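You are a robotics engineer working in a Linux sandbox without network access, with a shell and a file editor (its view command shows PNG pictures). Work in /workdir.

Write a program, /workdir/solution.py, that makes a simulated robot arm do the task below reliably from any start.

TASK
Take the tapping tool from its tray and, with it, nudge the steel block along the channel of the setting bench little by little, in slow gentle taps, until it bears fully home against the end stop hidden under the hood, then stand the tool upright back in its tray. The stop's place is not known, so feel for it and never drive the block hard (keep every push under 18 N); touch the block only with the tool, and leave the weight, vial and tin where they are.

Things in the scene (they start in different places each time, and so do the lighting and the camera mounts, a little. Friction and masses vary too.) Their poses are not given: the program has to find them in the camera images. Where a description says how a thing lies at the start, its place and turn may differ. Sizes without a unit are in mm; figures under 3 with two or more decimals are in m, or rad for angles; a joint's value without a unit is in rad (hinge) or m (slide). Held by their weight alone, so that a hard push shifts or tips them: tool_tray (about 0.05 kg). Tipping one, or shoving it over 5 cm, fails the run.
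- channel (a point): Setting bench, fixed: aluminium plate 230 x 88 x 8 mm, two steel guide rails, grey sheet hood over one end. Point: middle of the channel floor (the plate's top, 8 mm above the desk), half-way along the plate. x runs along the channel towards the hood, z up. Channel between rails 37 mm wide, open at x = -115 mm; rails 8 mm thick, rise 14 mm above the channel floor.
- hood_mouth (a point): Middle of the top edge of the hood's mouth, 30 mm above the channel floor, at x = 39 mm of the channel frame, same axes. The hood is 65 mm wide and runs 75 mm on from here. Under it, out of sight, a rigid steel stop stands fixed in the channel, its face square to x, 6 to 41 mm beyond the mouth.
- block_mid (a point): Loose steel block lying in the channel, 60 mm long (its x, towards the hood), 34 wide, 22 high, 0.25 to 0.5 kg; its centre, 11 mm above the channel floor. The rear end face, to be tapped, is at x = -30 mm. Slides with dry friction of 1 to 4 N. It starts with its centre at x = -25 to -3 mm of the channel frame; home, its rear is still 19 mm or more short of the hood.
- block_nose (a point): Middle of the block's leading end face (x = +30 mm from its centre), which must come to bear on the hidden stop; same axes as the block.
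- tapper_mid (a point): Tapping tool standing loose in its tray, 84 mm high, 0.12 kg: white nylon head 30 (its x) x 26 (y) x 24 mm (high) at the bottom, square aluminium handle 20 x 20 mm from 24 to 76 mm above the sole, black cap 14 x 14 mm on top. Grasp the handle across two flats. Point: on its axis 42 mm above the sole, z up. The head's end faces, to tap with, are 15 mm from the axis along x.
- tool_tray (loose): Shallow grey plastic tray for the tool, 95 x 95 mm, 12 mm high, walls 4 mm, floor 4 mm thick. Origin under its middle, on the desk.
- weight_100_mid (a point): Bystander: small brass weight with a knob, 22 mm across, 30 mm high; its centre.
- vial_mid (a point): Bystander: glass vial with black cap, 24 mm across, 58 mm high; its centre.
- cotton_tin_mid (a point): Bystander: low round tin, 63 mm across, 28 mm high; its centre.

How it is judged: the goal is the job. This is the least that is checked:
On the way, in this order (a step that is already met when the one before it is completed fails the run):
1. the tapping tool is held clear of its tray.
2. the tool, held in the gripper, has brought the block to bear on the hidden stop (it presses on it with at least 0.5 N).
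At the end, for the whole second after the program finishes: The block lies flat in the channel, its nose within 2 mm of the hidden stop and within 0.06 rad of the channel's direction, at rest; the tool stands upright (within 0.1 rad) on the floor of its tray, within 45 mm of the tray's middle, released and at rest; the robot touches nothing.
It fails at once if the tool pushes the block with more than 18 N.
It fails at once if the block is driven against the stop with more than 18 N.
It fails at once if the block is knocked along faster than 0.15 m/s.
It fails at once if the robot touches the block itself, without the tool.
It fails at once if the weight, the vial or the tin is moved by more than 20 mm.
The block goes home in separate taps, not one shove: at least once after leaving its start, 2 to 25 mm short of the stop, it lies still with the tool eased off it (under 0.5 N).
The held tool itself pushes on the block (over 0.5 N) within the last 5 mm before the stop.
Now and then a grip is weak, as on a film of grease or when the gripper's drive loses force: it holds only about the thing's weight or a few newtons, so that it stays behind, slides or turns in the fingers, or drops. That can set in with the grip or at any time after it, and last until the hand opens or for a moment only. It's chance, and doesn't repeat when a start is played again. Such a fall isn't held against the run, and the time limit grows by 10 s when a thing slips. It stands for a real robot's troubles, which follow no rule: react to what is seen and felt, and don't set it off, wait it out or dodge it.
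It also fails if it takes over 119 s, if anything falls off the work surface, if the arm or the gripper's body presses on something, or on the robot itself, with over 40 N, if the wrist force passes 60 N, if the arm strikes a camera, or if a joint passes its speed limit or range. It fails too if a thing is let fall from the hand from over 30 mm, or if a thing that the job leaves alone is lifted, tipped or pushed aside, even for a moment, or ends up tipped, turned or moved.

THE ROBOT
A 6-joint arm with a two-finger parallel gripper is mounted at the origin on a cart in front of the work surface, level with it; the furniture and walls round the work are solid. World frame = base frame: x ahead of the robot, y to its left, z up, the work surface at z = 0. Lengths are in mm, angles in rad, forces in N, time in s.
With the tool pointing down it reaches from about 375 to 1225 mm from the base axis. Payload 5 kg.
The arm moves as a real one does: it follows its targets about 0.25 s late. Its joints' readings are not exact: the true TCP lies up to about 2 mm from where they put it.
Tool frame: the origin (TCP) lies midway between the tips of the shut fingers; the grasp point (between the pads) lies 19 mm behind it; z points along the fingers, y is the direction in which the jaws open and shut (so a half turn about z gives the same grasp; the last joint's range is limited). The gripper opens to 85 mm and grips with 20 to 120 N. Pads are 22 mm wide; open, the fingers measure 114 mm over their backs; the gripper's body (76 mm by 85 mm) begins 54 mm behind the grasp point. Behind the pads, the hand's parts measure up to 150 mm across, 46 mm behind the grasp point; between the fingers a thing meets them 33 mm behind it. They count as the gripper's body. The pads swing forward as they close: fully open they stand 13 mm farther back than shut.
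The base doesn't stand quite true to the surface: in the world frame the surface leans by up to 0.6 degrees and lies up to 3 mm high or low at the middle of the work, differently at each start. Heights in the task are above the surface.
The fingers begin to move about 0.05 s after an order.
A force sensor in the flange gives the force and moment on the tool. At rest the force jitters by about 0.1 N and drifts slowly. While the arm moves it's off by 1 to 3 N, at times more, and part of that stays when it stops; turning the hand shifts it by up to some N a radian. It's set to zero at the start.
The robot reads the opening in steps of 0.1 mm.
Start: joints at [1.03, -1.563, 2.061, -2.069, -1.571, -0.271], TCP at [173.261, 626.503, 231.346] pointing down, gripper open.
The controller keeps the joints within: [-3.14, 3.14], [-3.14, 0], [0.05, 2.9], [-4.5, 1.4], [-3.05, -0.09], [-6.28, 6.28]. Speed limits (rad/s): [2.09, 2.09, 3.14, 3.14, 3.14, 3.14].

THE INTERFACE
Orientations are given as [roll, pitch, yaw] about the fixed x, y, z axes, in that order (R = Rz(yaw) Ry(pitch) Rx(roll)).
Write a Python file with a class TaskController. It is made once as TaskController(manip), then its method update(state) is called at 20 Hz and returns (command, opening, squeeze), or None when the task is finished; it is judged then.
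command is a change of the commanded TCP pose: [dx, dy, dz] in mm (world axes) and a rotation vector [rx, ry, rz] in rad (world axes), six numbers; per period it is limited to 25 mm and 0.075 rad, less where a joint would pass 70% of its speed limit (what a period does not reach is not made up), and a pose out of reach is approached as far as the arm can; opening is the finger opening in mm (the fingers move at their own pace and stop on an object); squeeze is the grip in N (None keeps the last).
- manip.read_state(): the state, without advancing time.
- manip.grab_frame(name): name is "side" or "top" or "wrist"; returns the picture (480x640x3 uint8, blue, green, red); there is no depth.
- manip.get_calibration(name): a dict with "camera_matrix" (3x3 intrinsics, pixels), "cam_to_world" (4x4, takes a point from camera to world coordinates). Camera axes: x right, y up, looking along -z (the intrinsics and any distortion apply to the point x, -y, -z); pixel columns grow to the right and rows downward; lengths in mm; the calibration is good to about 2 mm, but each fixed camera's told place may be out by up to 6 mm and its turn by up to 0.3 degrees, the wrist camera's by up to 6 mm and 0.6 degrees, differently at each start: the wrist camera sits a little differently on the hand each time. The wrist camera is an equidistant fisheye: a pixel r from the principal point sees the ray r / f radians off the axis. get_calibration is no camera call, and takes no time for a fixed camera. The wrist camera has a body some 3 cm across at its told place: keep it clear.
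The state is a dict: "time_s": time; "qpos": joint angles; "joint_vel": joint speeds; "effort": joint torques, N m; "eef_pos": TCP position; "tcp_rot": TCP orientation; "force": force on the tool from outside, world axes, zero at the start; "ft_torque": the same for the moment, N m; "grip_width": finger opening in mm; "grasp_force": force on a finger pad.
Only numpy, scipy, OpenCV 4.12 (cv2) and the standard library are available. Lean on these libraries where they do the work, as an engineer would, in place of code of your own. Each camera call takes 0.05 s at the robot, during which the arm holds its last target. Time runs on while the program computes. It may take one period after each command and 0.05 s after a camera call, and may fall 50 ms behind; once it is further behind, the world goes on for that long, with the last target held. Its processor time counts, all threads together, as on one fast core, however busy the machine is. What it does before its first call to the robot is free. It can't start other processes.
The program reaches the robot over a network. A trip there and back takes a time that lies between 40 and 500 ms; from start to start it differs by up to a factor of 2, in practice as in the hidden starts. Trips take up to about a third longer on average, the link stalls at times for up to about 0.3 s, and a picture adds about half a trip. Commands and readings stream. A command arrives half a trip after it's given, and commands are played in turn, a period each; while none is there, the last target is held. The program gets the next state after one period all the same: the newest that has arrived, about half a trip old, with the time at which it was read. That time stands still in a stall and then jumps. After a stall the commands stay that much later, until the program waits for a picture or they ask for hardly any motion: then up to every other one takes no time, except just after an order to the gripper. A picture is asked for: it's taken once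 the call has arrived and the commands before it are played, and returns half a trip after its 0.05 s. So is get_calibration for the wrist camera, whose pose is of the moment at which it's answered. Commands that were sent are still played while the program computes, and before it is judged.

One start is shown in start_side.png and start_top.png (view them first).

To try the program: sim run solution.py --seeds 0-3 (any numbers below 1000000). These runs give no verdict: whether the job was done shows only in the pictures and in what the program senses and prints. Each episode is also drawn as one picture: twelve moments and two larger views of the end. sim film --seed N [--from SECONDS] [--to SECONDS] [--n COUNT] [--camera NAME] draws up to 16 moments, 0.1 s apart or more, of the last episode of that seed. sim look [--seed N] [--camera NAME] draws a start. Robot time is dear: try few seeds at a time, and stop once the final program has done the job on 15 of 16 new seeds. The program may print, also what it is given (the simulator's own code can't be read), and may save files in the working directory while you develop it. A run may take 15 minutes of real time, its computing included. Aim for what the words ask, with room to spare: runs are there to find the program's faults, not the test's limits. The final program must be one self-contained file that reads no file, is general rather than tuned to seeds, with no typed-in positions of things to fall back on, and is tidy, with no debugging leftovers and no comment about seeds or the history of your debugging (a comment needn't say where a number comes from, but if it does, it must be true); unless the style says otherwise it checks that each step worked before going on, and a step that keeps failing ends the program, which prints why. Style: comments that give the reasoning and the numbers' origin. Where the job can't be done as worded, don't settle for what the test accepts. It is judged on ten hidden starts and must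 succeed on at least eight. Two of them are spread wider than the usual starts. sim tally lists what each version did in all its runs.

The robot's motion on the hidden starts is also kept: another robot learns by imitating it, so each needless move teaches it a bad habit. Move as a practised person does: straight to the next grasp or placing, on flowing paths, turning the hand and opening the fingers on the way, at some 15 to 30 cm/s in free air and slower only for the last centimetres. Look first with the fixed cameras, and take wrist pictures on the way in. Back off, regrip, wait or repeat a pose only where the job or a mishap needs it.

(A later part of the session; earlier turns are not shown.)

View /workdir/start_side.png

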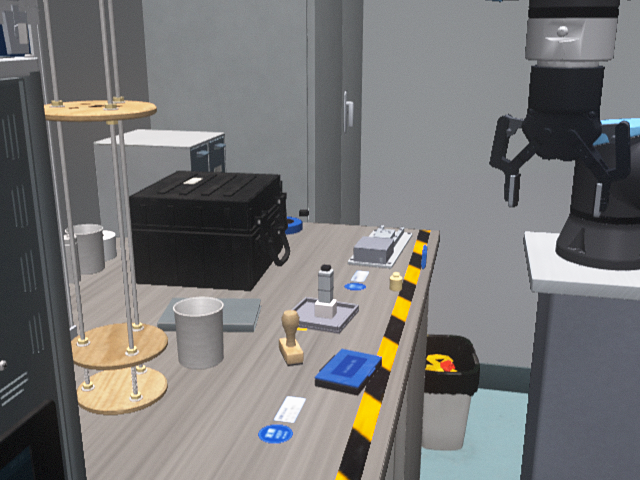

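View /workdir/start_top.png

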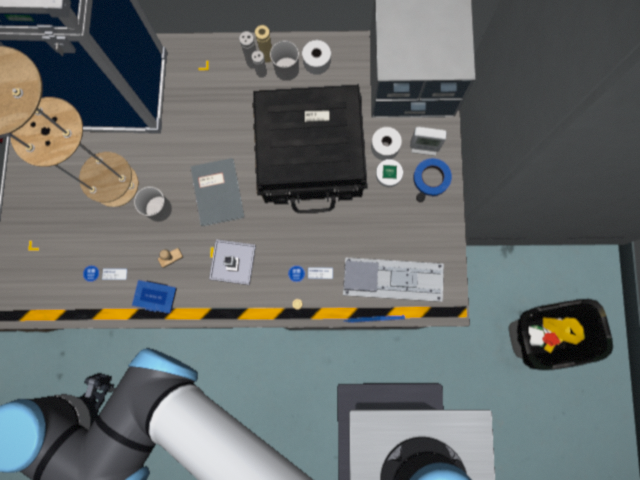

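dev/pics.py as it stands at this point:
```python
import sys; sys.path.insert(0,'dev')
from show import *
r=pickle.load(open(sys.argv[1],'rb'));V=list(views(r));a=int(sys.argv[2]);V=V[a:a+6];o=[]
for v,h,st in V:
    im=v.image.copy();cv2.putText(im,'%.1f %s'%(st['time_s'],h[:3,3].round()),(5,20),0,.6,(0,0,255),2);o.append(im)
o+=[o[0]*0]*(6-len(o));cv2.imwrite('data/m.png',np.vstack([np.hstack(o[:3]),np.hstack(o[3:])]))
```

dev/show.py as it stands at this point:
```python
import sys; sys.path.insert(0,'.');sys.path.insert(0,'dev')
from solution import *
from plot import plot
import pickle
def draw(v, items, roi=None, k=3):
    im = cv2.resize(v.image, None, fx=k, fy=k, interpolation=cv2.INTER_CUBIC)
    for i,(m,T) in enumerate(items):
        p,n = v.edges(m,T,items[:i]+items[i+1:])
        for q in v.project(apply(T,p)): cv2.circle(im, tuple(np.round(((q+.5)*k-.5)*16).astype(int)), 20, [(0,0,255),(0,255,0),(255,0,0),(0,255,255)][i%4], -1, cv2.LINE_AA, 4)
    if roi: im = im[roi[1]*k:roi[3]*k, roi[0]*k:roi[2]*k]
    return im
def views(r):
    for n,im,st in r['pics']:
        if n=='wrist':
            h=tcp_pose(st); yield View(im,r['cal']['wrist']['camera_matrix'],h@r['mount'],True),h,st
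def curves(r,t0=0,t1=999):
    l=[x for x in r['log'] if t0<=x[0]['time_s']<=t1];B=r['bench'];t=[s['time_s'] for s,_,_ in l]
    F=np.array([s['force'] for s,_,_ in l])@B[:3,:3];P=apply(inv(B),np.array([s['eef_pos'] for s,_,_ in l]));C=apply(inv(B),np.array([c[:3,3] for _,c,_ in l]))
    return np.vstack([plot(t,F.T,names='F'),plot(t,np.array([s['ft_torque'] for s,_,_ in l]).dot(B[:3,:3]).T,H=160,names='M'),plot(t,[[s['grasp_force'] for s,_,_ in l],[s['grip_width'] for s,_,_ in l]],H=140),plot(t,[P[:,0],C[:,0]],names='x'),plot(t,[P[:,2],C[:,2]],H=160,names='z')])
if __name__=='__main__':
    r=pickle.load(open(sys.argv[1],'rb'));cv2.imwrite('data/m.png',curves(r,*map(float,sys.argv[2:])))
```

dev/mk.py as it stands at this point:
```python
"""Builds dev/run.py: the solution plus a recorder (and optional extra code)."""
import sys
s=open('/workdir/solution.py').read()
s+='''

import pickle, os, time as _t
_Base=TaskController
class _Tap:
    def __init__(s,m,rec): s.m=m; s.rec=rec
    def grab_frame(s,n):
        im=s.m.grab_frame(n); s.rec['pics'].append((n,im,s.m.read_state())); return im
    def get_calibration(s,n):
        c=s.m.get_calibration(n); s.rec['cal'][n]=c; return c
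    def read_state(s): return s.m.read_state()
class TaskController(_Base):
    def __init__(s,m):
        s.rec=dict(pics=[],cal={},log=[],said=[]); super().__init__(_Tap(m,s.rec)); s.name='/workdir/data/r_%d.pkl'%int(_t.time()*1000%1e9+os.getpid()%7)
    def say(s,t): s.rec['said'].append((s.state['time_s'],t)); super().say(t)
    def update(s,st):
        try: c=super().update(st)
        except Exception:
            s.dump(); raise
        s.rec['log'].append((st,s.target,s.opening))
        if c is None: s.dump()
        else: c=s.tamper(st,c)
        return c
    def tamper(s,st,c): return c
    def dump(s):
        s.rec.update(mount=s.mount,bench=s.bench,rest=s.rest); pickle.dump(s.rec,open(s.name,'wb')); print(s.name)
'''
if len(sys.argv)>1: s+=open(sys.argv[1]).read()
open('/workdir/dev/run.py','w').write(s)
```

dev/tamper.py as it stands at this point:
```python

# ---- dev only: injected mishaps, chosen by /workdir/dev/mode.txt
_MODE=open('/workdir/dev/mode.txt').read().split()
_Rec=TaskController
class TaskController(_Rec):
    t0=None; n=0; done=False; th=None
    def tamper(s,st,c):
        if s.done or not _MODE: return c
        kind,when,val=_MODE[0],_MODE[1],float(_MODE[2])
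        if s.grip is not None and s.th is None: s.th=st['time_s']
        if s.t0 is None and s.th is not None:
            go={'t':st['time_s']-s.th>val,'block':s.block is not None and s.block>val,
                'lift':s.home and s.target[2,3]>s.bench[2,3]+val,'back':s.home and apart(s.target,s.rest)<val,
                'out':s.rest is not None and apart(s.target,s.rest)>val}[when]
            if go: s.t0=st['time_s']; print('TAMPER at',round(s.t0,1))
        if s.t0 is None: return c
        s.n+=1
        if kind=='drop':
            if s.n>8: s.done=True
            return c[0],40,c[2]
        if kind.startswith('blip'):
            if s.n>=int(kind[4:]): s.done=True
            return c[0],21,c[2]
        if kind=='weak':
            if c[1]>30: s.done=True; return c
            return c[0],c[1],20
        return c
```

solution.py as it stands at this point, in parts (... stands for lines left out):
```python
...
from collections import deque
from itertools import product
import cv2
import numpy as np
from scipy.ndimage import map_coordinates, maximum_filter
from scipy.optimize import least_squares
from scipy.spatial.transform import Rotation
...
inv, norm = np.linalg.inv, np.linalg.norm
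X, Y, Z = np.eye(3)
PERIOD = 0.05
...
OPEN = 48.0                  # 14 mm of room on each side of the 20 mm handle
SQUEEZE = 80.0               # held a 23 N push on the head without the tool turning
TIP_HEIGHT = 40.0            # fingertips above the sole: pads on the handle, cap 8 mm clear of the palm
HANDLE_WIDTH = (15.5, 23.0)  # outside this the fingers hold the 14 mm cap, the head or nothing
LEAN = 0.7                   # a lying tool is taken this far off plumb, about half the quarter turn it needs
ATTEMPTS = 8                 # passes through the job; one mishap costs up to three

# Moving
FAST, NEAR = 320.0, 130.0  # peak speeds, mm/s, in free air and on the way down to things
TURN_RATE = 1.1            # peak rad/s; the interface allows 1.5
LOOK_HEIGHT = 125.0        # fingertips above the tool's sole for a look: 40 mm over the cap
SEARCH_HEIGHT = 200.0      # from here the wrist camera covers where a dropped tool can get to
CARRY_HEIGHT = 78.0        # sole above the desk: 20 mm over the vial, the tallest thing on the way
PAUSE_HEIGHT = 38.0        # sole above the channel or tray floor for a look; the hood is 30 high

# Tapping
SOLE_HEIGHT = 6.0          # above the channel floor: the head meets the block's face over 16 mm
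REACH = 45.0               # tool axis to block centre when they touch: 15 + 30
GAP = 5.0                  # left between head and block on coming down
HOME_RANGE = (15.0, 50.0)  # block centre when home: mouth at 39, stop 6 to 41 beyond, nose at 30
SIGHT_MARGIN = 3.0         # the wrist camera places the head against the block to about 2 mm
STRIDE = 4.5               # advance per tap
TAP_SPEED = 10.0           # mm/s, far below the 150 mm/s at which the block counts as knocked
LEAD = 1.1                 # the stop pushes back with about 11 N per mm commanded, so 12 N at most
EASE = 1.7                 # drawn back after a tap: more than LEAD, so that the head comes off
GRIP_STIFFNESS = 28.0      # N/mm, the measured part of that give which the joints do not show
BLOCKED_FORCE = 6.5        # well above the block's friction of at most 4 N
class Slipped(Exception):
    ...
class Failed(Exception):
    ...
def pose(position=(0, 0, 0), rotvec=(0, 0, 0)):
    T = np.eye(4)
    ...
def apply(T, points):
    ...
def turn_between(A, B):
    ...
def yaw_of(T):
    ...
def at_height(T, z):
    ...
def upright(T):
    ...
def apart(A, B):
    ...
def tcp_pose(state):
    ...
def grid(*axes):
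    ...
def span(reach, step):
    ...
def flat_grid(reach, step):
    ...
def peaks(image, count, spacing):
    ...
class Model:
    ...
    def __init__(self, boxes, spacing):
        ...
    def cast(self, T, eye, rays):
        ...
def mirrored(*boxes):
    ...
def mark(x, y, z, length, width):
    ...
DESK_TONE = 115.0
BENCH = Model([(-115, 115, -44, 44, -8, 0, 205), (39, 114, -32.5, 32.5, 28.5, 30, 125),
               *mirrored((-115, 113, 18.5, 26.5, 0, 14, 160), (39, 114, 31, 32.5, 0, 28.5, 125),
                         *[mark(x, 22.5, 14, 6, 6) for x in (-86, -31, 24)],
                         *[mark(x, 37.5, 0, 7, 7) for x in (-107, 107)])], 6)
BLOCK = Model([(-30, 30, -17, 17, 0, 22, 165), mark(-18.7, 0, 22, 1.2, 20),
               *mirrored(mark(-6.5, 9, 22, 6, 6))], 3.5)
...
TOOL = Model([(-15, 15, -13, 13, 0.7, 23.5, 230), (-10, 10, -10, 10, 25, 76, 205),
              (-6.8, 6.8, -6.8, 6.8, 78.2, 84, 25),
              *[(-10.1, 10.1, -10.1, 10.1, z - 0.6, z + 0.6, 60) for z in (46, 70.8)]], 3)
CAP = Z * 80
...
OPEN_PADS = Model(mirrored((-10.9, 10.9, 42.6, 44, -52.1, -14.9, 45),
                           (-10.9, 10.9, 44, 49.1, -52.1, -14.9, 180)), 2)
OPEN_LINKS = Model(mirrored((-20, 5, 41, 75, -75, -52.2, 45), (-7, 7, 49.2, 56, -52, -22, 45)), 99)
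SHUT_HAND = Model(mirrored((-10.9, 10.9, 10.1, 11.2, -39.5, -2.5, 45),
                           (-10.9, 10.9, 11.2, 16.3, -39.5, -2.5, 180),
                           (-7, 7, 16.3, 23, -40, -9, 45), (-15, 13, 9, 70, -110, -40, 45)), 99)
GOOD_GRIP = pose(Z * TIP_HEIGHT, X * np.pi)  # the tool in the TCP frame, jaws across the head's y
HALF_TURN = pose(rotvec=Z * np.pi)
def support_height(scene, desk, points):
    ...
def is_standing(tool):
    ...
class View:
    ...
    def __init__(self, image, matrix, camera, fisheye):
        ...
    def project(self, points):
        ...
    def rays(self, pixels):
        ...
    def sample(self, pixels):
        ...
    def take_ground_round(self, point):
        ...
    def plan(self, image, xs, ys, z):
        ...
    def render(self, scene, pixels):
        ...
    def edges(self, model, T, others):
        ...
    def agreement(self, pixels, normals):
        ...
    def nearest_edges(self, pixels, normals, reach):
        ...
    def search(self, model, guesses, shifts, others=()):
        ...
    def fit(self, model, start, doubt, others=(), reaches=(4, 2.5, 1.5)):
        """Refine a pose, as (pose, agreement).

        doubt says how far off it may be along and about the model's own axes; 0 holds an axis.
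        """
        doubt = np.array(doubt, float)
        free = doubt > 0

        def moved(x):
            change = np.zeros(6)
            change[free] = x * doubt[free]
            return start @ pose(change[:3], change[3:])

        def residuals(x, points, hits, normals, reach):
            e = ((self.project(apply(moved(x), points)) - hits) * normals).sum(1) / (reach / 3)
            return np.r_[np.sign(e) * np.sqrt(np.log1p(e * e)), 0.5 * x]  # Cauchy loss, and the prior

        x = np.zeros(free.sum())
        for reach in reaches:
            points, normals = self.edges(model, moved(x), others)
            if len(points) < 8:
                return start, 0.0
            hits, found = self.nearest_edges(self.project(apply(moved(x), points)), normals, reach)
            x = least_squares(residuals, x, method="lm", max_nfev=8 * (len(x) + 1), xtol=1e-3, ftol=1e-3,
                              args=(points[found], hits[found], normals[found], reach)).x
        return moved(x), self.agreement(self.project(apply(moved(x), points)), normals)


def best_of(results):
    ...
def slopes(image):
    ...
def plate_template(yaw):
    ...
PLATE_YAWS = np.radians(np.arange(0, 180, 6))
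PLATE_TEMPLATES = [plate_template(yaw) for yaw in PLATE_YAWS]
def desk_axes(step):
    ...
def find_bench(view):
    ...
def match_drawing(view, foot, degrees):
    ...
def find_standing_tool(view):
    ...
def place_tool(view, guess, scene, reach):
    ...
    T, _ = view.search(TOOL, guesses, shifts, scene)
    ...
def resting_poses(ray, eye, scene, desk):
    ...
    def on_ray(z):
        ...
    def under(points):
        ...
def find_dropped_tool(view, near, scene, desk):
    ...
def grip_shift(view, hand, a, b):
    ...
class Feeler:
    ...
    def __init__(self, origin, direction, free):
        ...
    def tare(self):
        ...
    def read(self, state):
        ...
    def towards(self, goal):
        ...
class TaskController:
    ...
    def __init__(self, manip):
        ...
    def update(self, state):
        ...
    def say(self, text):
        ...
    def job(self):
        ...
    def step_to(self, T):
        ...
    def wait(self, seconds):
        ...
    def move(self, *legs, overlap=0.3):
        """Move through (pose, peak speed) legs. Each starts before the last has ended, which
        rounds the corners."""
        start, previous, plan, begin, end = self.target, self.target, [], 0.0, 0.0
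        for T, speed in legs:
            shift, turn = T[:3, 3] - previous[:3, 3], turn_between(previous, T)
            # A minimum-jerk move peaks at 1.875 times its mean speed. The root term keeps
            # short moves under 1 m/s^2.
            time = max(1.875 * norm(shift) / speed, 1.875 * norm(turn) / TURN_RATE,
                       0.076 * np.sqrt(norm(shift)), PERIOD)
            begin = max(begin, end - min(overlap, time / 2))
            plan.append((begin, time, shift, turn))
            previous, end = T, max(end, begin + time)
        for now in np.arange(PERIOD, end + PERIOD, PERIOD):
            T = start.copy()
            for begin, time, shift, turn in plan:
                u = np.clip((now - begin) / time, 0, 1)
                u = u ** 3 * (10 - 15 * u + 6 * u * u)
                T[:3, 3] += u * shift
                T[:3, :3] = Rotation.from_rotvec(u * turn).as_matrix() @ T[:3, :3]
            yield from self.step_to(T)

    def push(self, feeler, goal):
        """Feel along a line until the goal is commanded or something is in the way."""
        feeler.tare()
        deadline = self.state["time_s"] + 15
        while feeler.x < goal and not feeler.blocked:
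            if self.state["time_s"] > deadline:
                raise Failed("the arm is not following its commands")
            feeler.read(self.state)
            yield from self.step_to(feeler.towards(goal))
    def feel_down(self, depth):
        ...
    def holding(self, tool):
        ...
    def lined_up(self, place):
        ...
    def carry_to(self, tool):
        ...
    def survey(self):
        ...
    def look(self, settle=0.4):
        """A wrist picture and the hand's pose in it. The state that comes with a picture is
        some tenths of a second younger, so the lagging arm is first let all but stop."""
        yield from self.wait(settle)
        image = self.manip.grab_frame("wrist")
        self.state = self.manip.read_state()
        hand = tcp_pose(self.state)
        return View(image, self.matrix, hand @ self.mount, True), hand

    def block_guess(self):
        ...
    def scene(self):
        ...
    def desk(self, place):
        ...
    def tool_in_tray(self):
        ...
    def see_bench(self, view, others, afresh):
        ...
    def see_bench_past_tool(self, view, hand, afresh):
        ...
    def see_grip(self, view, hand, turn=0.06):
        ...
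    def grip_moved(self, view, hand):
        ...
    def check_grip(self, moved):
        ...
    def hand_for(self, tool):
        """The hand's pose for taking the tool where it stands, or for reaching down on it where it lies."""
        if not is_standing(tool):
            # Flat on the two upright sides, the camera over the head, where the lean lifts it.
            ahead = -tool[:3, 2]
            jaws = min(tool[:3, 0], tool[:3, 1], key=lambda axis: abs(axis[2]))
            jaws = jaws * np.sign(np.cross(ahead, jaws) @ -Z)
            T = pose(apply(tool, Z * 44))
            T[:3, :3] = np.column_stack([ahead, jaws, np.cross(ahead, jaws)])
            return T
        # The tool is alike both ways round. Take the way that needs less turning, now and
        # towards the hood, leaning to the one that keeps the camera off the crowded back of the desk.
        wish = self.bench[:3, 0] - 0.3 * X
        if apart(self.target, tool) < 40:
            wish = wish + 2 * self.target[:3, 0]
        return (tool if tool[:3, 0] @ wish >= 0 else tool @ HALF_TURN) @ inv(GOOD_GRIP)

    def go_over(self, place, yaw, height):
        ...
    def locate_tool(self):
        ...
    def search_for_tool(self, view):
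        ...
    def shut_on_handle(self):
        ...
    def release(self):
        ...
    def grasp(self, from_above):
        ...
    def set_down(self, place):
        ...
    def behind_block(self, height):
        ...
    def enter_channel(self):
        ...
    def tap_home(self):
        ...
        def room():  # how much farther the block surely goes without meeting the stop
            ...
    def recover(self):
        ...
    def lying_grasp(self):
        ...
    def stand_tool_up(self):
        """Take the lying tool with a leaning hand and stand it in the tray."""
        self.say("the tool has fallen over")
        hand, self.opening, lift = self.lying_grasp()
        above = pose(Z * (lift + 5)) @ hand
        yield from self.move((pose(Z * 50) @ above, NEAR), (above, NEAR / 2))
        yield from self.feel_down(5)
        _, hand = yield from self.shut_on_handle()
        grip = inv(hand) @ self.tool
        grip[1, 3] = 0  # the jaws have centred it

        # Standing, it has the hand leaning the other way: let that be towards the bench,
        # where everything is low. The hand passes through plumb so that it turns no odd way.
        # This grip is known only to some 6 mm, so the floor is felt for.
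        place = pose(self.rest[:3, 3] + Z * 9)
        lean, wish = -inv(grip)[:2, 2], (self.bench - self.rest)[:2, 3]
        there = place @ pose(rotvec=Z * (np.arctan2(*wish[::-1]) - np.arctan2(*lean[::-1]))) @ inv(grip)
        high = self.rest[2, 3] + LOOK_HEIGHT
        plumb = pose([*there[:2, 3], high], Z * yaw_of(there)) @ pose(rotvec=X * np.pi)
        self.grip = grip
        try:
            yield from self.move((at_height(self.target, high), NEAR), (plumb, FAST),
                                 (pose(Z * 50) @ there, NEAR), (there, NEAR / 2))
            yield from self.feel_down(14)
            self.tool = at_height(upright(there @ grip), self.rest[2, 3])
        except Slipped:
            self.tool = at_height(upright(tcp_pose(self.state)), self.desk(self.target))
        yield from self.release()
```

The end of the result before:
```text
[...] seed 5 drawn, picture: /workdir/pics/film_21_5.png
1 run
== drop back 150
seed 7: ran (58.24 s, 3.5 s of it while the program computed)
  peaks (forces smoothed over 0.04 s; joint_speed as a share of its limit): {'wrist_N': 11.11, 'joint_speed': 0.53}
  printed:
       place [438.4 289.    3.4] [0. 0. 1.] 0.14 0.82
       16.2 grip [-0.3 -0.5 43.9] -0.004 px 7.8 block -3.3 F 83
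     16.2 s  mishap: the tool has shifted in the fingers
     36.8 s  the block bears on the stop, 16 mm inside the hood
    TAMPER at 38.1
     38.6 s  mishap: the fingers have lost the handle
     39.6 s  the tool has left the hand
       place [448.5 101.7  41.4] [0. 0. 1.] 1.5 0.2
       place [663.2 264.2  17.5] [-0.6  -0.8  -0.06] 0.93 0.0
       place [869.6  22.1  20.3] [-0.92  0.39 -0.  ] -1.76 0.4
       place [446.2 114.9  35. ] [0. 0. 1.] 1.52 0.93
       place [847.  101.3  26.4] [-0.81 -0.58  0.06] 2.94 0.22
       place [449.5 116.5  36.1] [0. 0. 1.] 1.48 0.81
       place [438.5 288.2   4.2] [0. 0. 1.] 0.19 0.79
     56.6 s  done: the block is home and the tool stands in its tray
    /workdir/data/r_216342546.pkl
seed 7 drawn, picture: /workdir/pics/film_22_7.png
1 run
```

```bash
cd /workdir; python3 dev/pics.py data/r_216257724.pkl 9; cp data/m.png data/m2.png; python3 dev/show.py data/r_216257724.pkl 38 54; python3 - <<'E'
import sys; sys.path.insert(0,'dev')
from show import *
np.set_printoptions(precision=2,suppress=True,linewidth=200)
r=pickle.load(open('data/r_216257724.pkl','rb'));print(r['bench'],r['rest'])
E
```

View /workdir/data/m2.png

View /workdir/data/m.png

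```text
[[ -0.06  -1.    -0.   515.38]
 [  1.    -0.06  -0.    17.47]
 [  0.    -0.     1.     4.69]
 [  0.     0.     0.     1.  ]] [[  0.15   0.99   0.   460.81]
 [ -0.99   0.15   0.   391.69]
 [  0.     0.     1.    -0.69]
 [  0.     0.     0.     1.  ]]
```

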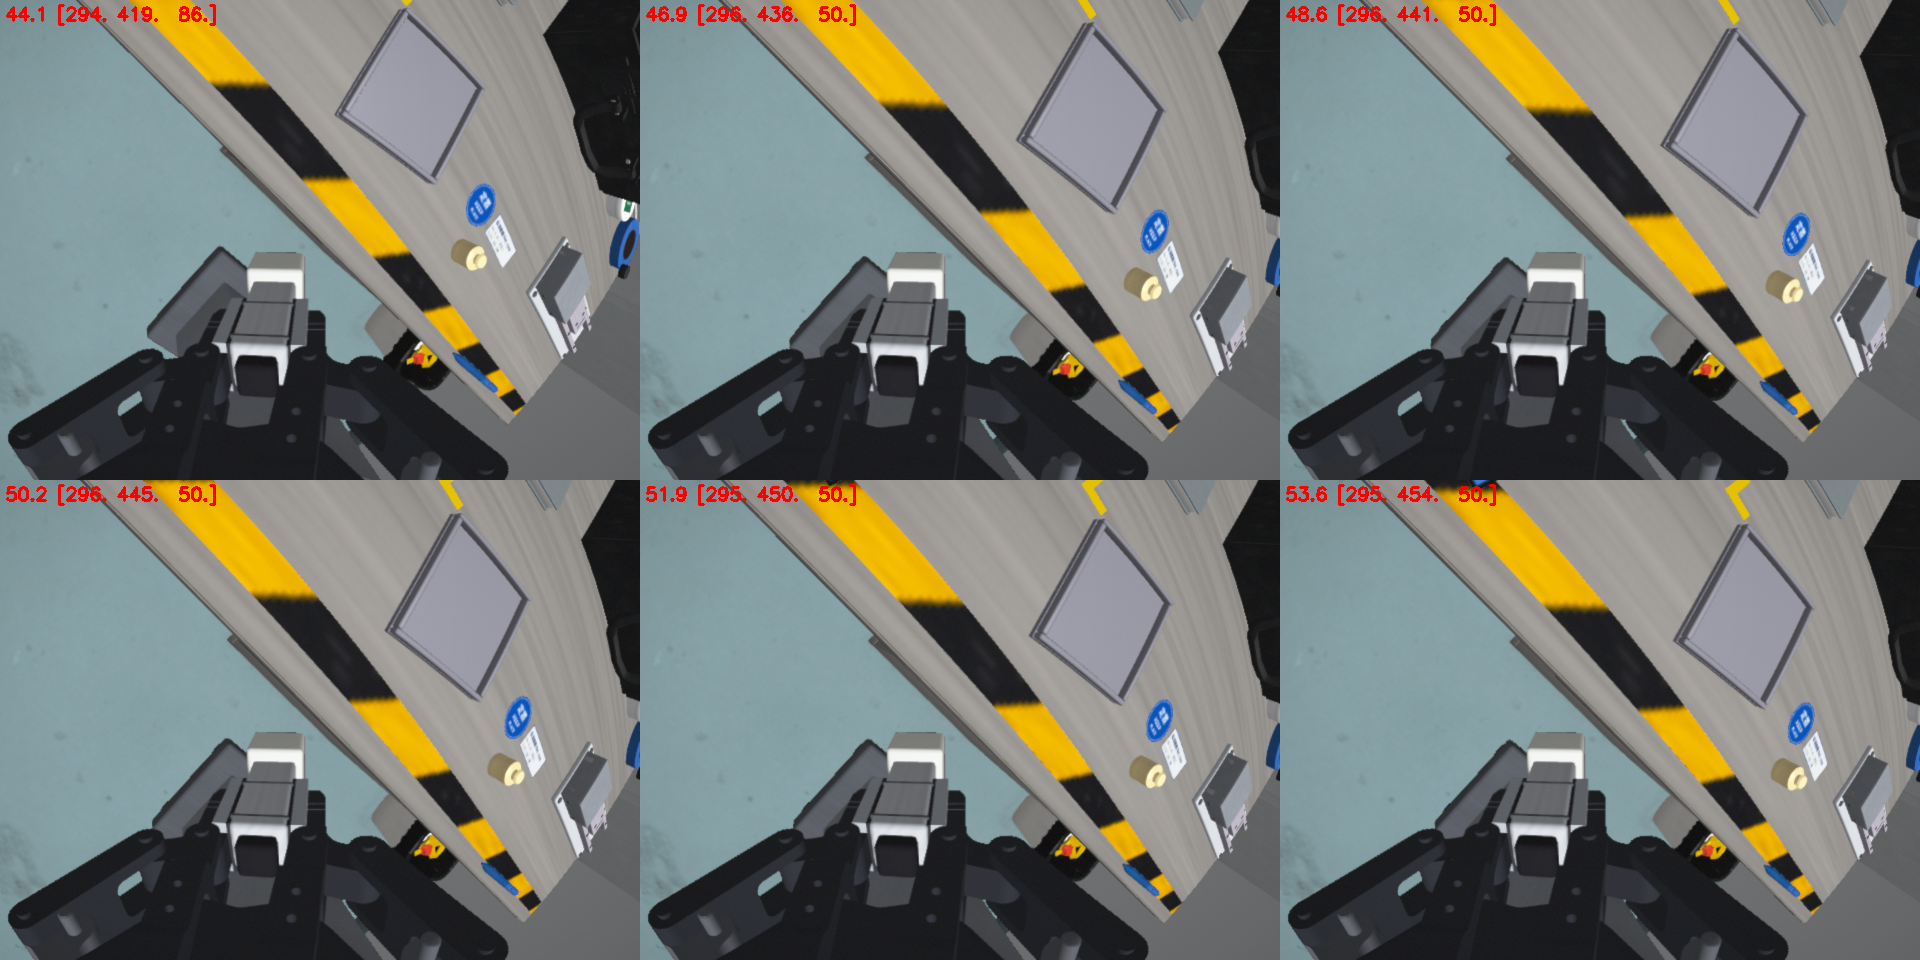

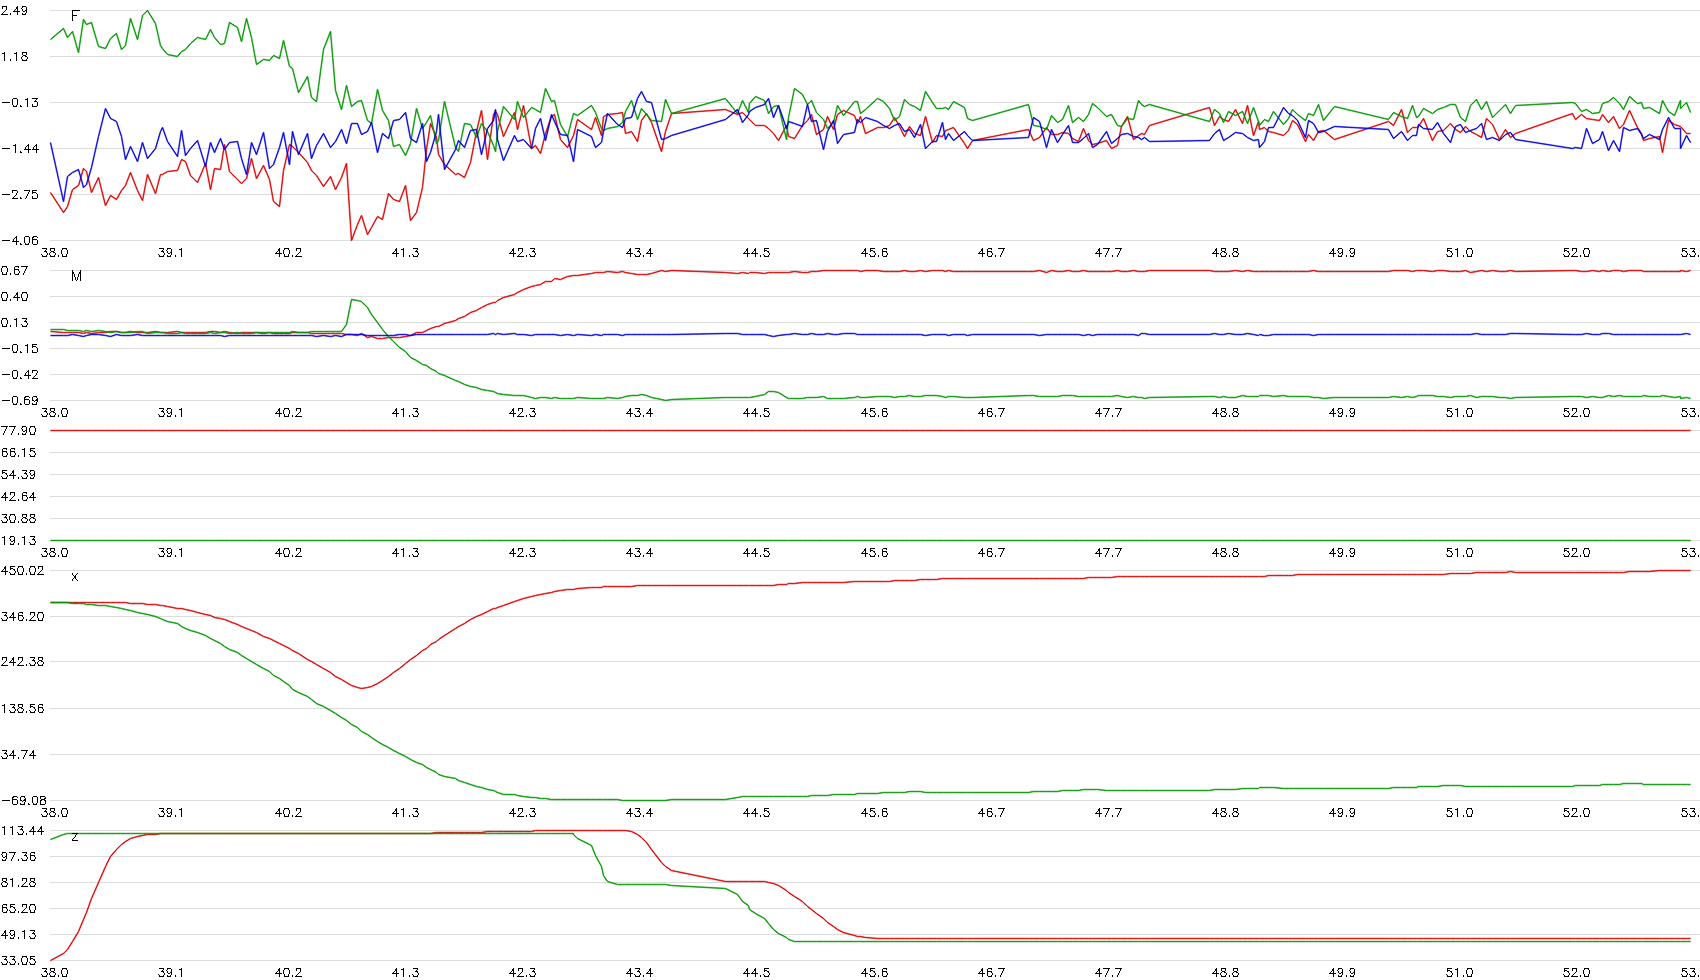

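```bash
cd /workdir; python3 - <<'E'
s=open('solution.py').read()
def rep(a,b):
    global s
    assert a in s,a
    s=s.replace(a,b)
a=s.index('        start, previous, plan, begin, end');b=s.index('    def push(')
s=s[:a]+'''        start, previous, plan, begin, end = self.target, self.target, [], 0.0, 0.0
        wrist = self.state["qpos"][5]
        for T, speed in legs:
            # A turn is a yaw about the vertical plus a tilt about the hand's own axes. The yaw
            # takes the long way round if the short one would wind the last joint too far.
            yaw = (yaw_of(T) - yaw_of(previous) + np.pi) % (2 * np.pi) - np.pi
            if abs(wrist - yaw) > max(WRIST_RANGE, abs(wrist) + 0.5):
                yaw -= np.sign(yaw) * 2 * np.pi
            wrist -= yaw
            tilt = turn_between(np.eye(4), inv(pose(rotvec=Z * yaw) @ previous) @ T)
            shift = T[:3, 3] - previous[:3, 3]
            # A minimum-jerk move peaks at 1.875 times its mean speed. The root term keeps
            # short moves under 1 m/s^2.
            time = max(1.875 * norm(shift) / speed, 1.875 * np.hypot(yaw, norm(tilt)) / TURN_RATE,
                       0.076 * np.sqrt(norm(shift)), PERIOD)
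            begin = max(begin, end - min(overlap, time / 2))
            plan.append((begin, time, shift, yaw, tilt))
            previous, end = T, max(end, begin + time)
        for now in np.arange(PERIOD, end + PERIOD, PERIOD):
            T = start.copy()
            for begin, time, shift, yaw, tilt in plan:
                u = np.clip((now - begin) / time, 0, 1)
                u = u ** 3 * (10 - 15 * u + 6 * u * u)
                T[:3, 3] += u * shift
                T[:3, :3] = (pose(rotvec=Z * u * yaw) @ T @ pose(rotvec=u * tilt))[:3, :3]
            yield from self.step_to(T)

'''+s[b:]
rep("LOOK_HEIGHT = 125.0 ","WRIST_RANGE = 4.6          # of the last joint's 6.28; the rest is left for the base's swing\nLOOK_HEIGHT = 125.0 ")
rep('''        hand = tcp_pose(self.state)
        return View(''','''        hand = tcp_pose(self.state)
        if norm((hand - self.target)[:3, 3]) > 25:
            raise Failed("the arm has not gone where it was sent")
        return View(''')
rep('''        if apart(self.target, tool) < 40:
''','''        if apart(self.target, tool) < 40 and self.target[:3, 0] @ wish > -0.5:
''')
rep('''        return moved(x), self.agreement(self.project(apply(moved(x), points)), normals)''','''        enough = min(len(points) / 30, 1)  # a few edges at the picture's rim prove nothing
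        return moved(x), enough * self.agreement(self.project(apply(moved(x), points)), normals)''')
rep('''The hand passes through plumb so that it turns no odd way.
        # This''','''This''')
rep('''        plumb = pose([*there[:2, 3], high], Z * yaw_of(there)) @ pose(rotvec=X * np.pi)
''','')
rep('''(plumb, FAST),
                                 (pose(Z * 50) @ there, NEAR), (there, NEAR / 2))''','''(at_height(there, high), FAST), (there, NEAR))''')
open('solution.py','w').write(s)
E
python3 - <<'E'
import sys,glob; sys.path.insert(0,'/workdir/dev');sys.path.insert(0,'/workdir')
from show import *
# how many edge points do block / tool fits have in ordinary runs?
for f in ('215754654','215345697'):
    r=pickle.load(open(f'/workdir/data/r_{f}.pkl','rb'));V=list(views(r));B=r['bench']
    v,h,_=V[-3];x=(inv(B)@h)[0,3]+47
    print(x,len(v.edges(BLOCK,B@pose(X*x),[(BENCH,B),(TOOL,h@GOOD_GRIP),(SHUT_HAND,h)])[0]),len(v.edges(TOOL,h@GOOD_GRIP,[(BENCH,B),(BLOCK,B@pose(X*x)),(SHUT_HAND,h)])[0]))
    v,h,_=V[-1];print(len(v.edges(TOOL,r['rest'],[])[0]))
E
```

```text
44.714196053744814 38 100
114
48.83208405092762 33 104
121
```

```bash
cd /workdir; python3 dev/mk.py dev/extra.py
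t(){ echo "== $1"; echo "$1" > dev/mode.txt; sim run dev/run.py --seeds $2 | grep -v " grip \[.*px [01]\." | cut -c1-140; }
t "drop out 300" 3;  t "" 9-14
```

```text
== drop out 300
seed 3: ran (74.03 s, 4.53 s of it while the program computed)
  peaks (forces smoothed over 0.04 s; joint_speed as a share of its limit): {'wrist_N': 14.56, 'joint_speed': 0.46}
  printed:
       place [459.1 401.9  -5.3] [0. 0. 1.] 0.11 0.7
       7.5 grip [ 1.1 -0.6 37.9] -0.001 px 2.8 block None F 78
    TAMPER at 9.4
      9.9 s  mishap: the fingers have lost the handle
     10.7 s  the tool has left the hand
       place [482.8 149.9 -10.7] [0. 0. 1.] 2.9 0.07
       place [365.6 368.3  17.2] [ 0.94 -0.32 -0.06] 2.81 0.0
       place [490.4 160.   12. ] [ 0.02  1.   -0.07] -1.5 0.86
       place [492.4 164.5   2.3] [ 0.02  1.   -0.03] -0.55 0.91
     21.4 s  the tool has fallen over
       place [461.1 409.9  -1.3] [0. 0. 1.] 1.75 0.24
       place [506.2 659.6   4.5] [-0.05 -0.99 -0.1 ] 2.12 0.23
       place [419.2 645.2  10.3] [-0.22 -0.97 -0.06] 1.35 0.0
       place [459.3 386.3  -5.2] [0. 0. 1.] 1.71 0.9
       place [462.2 398.8  -7.9] [0. 0. 1.] 0.23 0.42
       place [459.3 387.7  -1.9] [0. 0. 1.] 1.73 0.69
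       47.9 grip [-0.4 -0.4 39.9] 0.001 px 2.0 block None F 78
     65.8 s  the block bears on the stop, 9 mm inside the hood
       place [459.2 387.3  -0.7] [0. 0. 1.] 1.72 0.69
     72.5 s  done: the block is home and the tool stands in its tray
    /workdir/data/r_216449514.pkl
seed 3 drawn, picture: /workdir/pics/film_23_3.png
1 run
== 
seed 9: ran (34.53 s, 1.19 s of it while the program computed)
  peaks (forces smoothed over 0.04 s; joint_speed as a share of its limit): {'wrist_N': 9.51, 'joint_speed': 0.44}
  printed:
       place [490.1 390.2   2.7] [0. 0. 1.] 0.21 0.85
     26.3 s  the block bears on the stop, 10 mm inside the hood
       place [490.5 390.3   2.3] [0. 0. 1.] -2.94 0.79
     33.0 s  done: the block is home and the tool stands in its tray
    /workdir/data/r_216493304.pkl
seed 10: ran (47.13 s, 1.22 s of it while the program computed)
  peaks (forces smoothed over 0.04 s; joint_speed as a share of its limit): {'wrist_N': 14.4, 'joint_speed': 0.38}
  printed:
       place [402.  426.2   2.8] [0. 0. 1.] 0.57 0.79
       6.6 grip [-0.1 -0.7 38.6] -0.001 px 2.6 block None F 79
     39.0 s  the block bears on the stop, 24 mm inside the hood
       place [402.  426.6   3.1] [0. 0. 1.] 0.59 0.79
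     45.6 s  done: the block is home and the tool stands in its tray
    /workdir/data/r_216493288.pkl
seed 11: ran (64.17 s, 1.5 s of it while the program computed)
  peaks (forces smoothed over 0.04 s; joint_speed as a share of its limit): {'wrist_N': 10.49, 'joint_speed': 0.45}
  printed:
       place [481.3 460.   -4.9] [0. 0. 1.] 3.06 0.77
       7.1 grip [ 1.1 -0.  38.4] -0.005 px 2.8 block None F 78
       17.4 grip [ 0.3  0.1 43.1] -0.027 px 10.0 block -7.6 F 83
     17.4 s  mishap: the tool has shifted in the fingers
     20.2 s  mishap: the grip has gone weak
     55.7 s  the block bears on the stop, 38 mm inside the hood
       place [480.6 460.3  -5. ] [0. 0. 1.] 3.05 0.81
     62.7 s  done: the block is home and the tool stands in its tray
    /workdir/data/r_216493260.pkl
seed 12: ran (39.8 s, 1.3 s of it while the program computed)
  peaks (forces smoothed over 0.04 s; joint_speed as a share of its limit): {'wrist_N': 11.45, 'joint_speed': 0.5}
  printed:
       place [427.5 314.9  -1.2] [0. 0. 1.] 2.85 0.84
     31.4 s  the block bears on the stop, 18 mm inside the hood
       place [427.3 314.1  -1.4] [0. 0. 1.] 2.85 0.75
     38.2 s  done: the block is home and the tool stands in its tray
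    /workdir/data/r_216493280.pkl
seed 13: ran (45.42 s, 1.32 s of it while the program computed)
  peaks (forces smoothed over 0.04 s; joint_speed as a share of its limit): {'wrist_N': 10.73, 'joint_speed': 0.32}
  printed:
       place [441.4 441.1   2.2] [0. 0. 1.] 1.62 0.8
       6.6 grip [-0.2 -0.6 39.4] 0.002 px 2.2 block None F 79
     37.0 s  the block bears on the stop, 21 mm inside the hood
       place [441.7 441.8   3.5] [0. 0. 1.] 1.59 0.77
     43.9 s  done: the block is home and the tool stands in its tray
    /workdir/data/r_216516848.pkl
seed 14: ran (49.55 s, 1.32 s of it while the program computed)
  peaks (forces smoothed over 0.04 s; joint_speed as a share of its limit): {'wrist_N': 10.19, 'joint_speed': 0.48}
  printed:
       place [422.1 340.8  -1.7] [0. 0. 1.] 2.98 0.8
       7.2 grip [ 1.1 -0.5 38. ] -0.002 px 2.2 block None F 78
     41.8 s  the block bears on the stop, 28 mm inside the hood
       place [422.1 339.9  -2.7] [0. 0. 1.] 2.97 0.82
     48.0 s  done: the block is home and the tool stands in its tray
    /workdir/data/r_216516735.pkl
seed 9 drawn, picture: /workdir/pics/film_29_9.png
seed 10 drawn, picture: /workdir/pics/film_29_10.png
seed 11 drawn, picture: /workdir/pics/film_29_11.png
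seed 12 drawn, picture: /workdir/pics/film_29_12.png
seed 13 drawn, picture: /workdir/pics/film_29_13.png
seed 14 drawn, picture: /workdir/pics/film_29_14.png
6 run
```

```bash
cd /workdir; python3 - <<'E'
import sys; sys.path.insert(0,'dev')
from show import *
np.set_printoptions(precision=2,suppress=True,linewidth=200)
L=lambda f:pickle.load(open(f'data/r_{f}.pkl','rb'))
a=curves(L('216493288'),5,46);b=curves(L('216493260'),14,25)
cv2.imwrite('data/m.png',np.vstack([a[:560],b[:560],b[-160:]]))
o=[]
for f,t0,T0 in (('216449514',21.4,None),('216257724',19.6,None),('216292490',16.1,None)):
    r=L(f);V=list(views(r));k=int(np.argmin([abs(st['time_s']-t0) for _,_,st in V]));sc=[(BENCH,r['bench'])]
    T,s=find_dropped_tool(V[k][0],V[k][1][:3,3]*[1,1,0],sc,r['bench'][2,3]-8);v,h,st=V[k+1]
    U,q=place_tool(v,T,sc+[(SHUT_HAND,h)],6);print(s,q,(inv(h)@T)[:3,2:].T,(inv(h)@U)[:3,2:].T,st['grip_width'])
    o.append(np.vstack([draw(v,[(TOOL,X_),(SHUT_HAND,h)],(170,150,370,420),2) for X_ in(T,U)]))
cv2.imwrite('data/m2.png',np.hstack(o))
E
```

View /workdir/data/m.png

View /workdir/data/m2.png

```text
0.44239312 0.11503695 [[  -0.87    0.12   -0.48]
 [ 213.56 -221.27  192.85]] [[  -0.82    0.17   -0.54]
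 [ 209.73 -211.64  190.56]] 18.25
0.77815914 0.96217906 [[-0.76 -0.   -0.64]
 [34.38 -0.63 29.13]] [[-0.82 -0.03 -0.57]
 [41.17  2.48 23.45]] 18.396
0.6888389 0.8963523 [[-0.81 -0.01 -0.59]
 [36.97  0.71 26.64]] [[-0.8  -0.01 -0.6 ]
 [37.28  0.16 23.83]] 18.541999999999998
```

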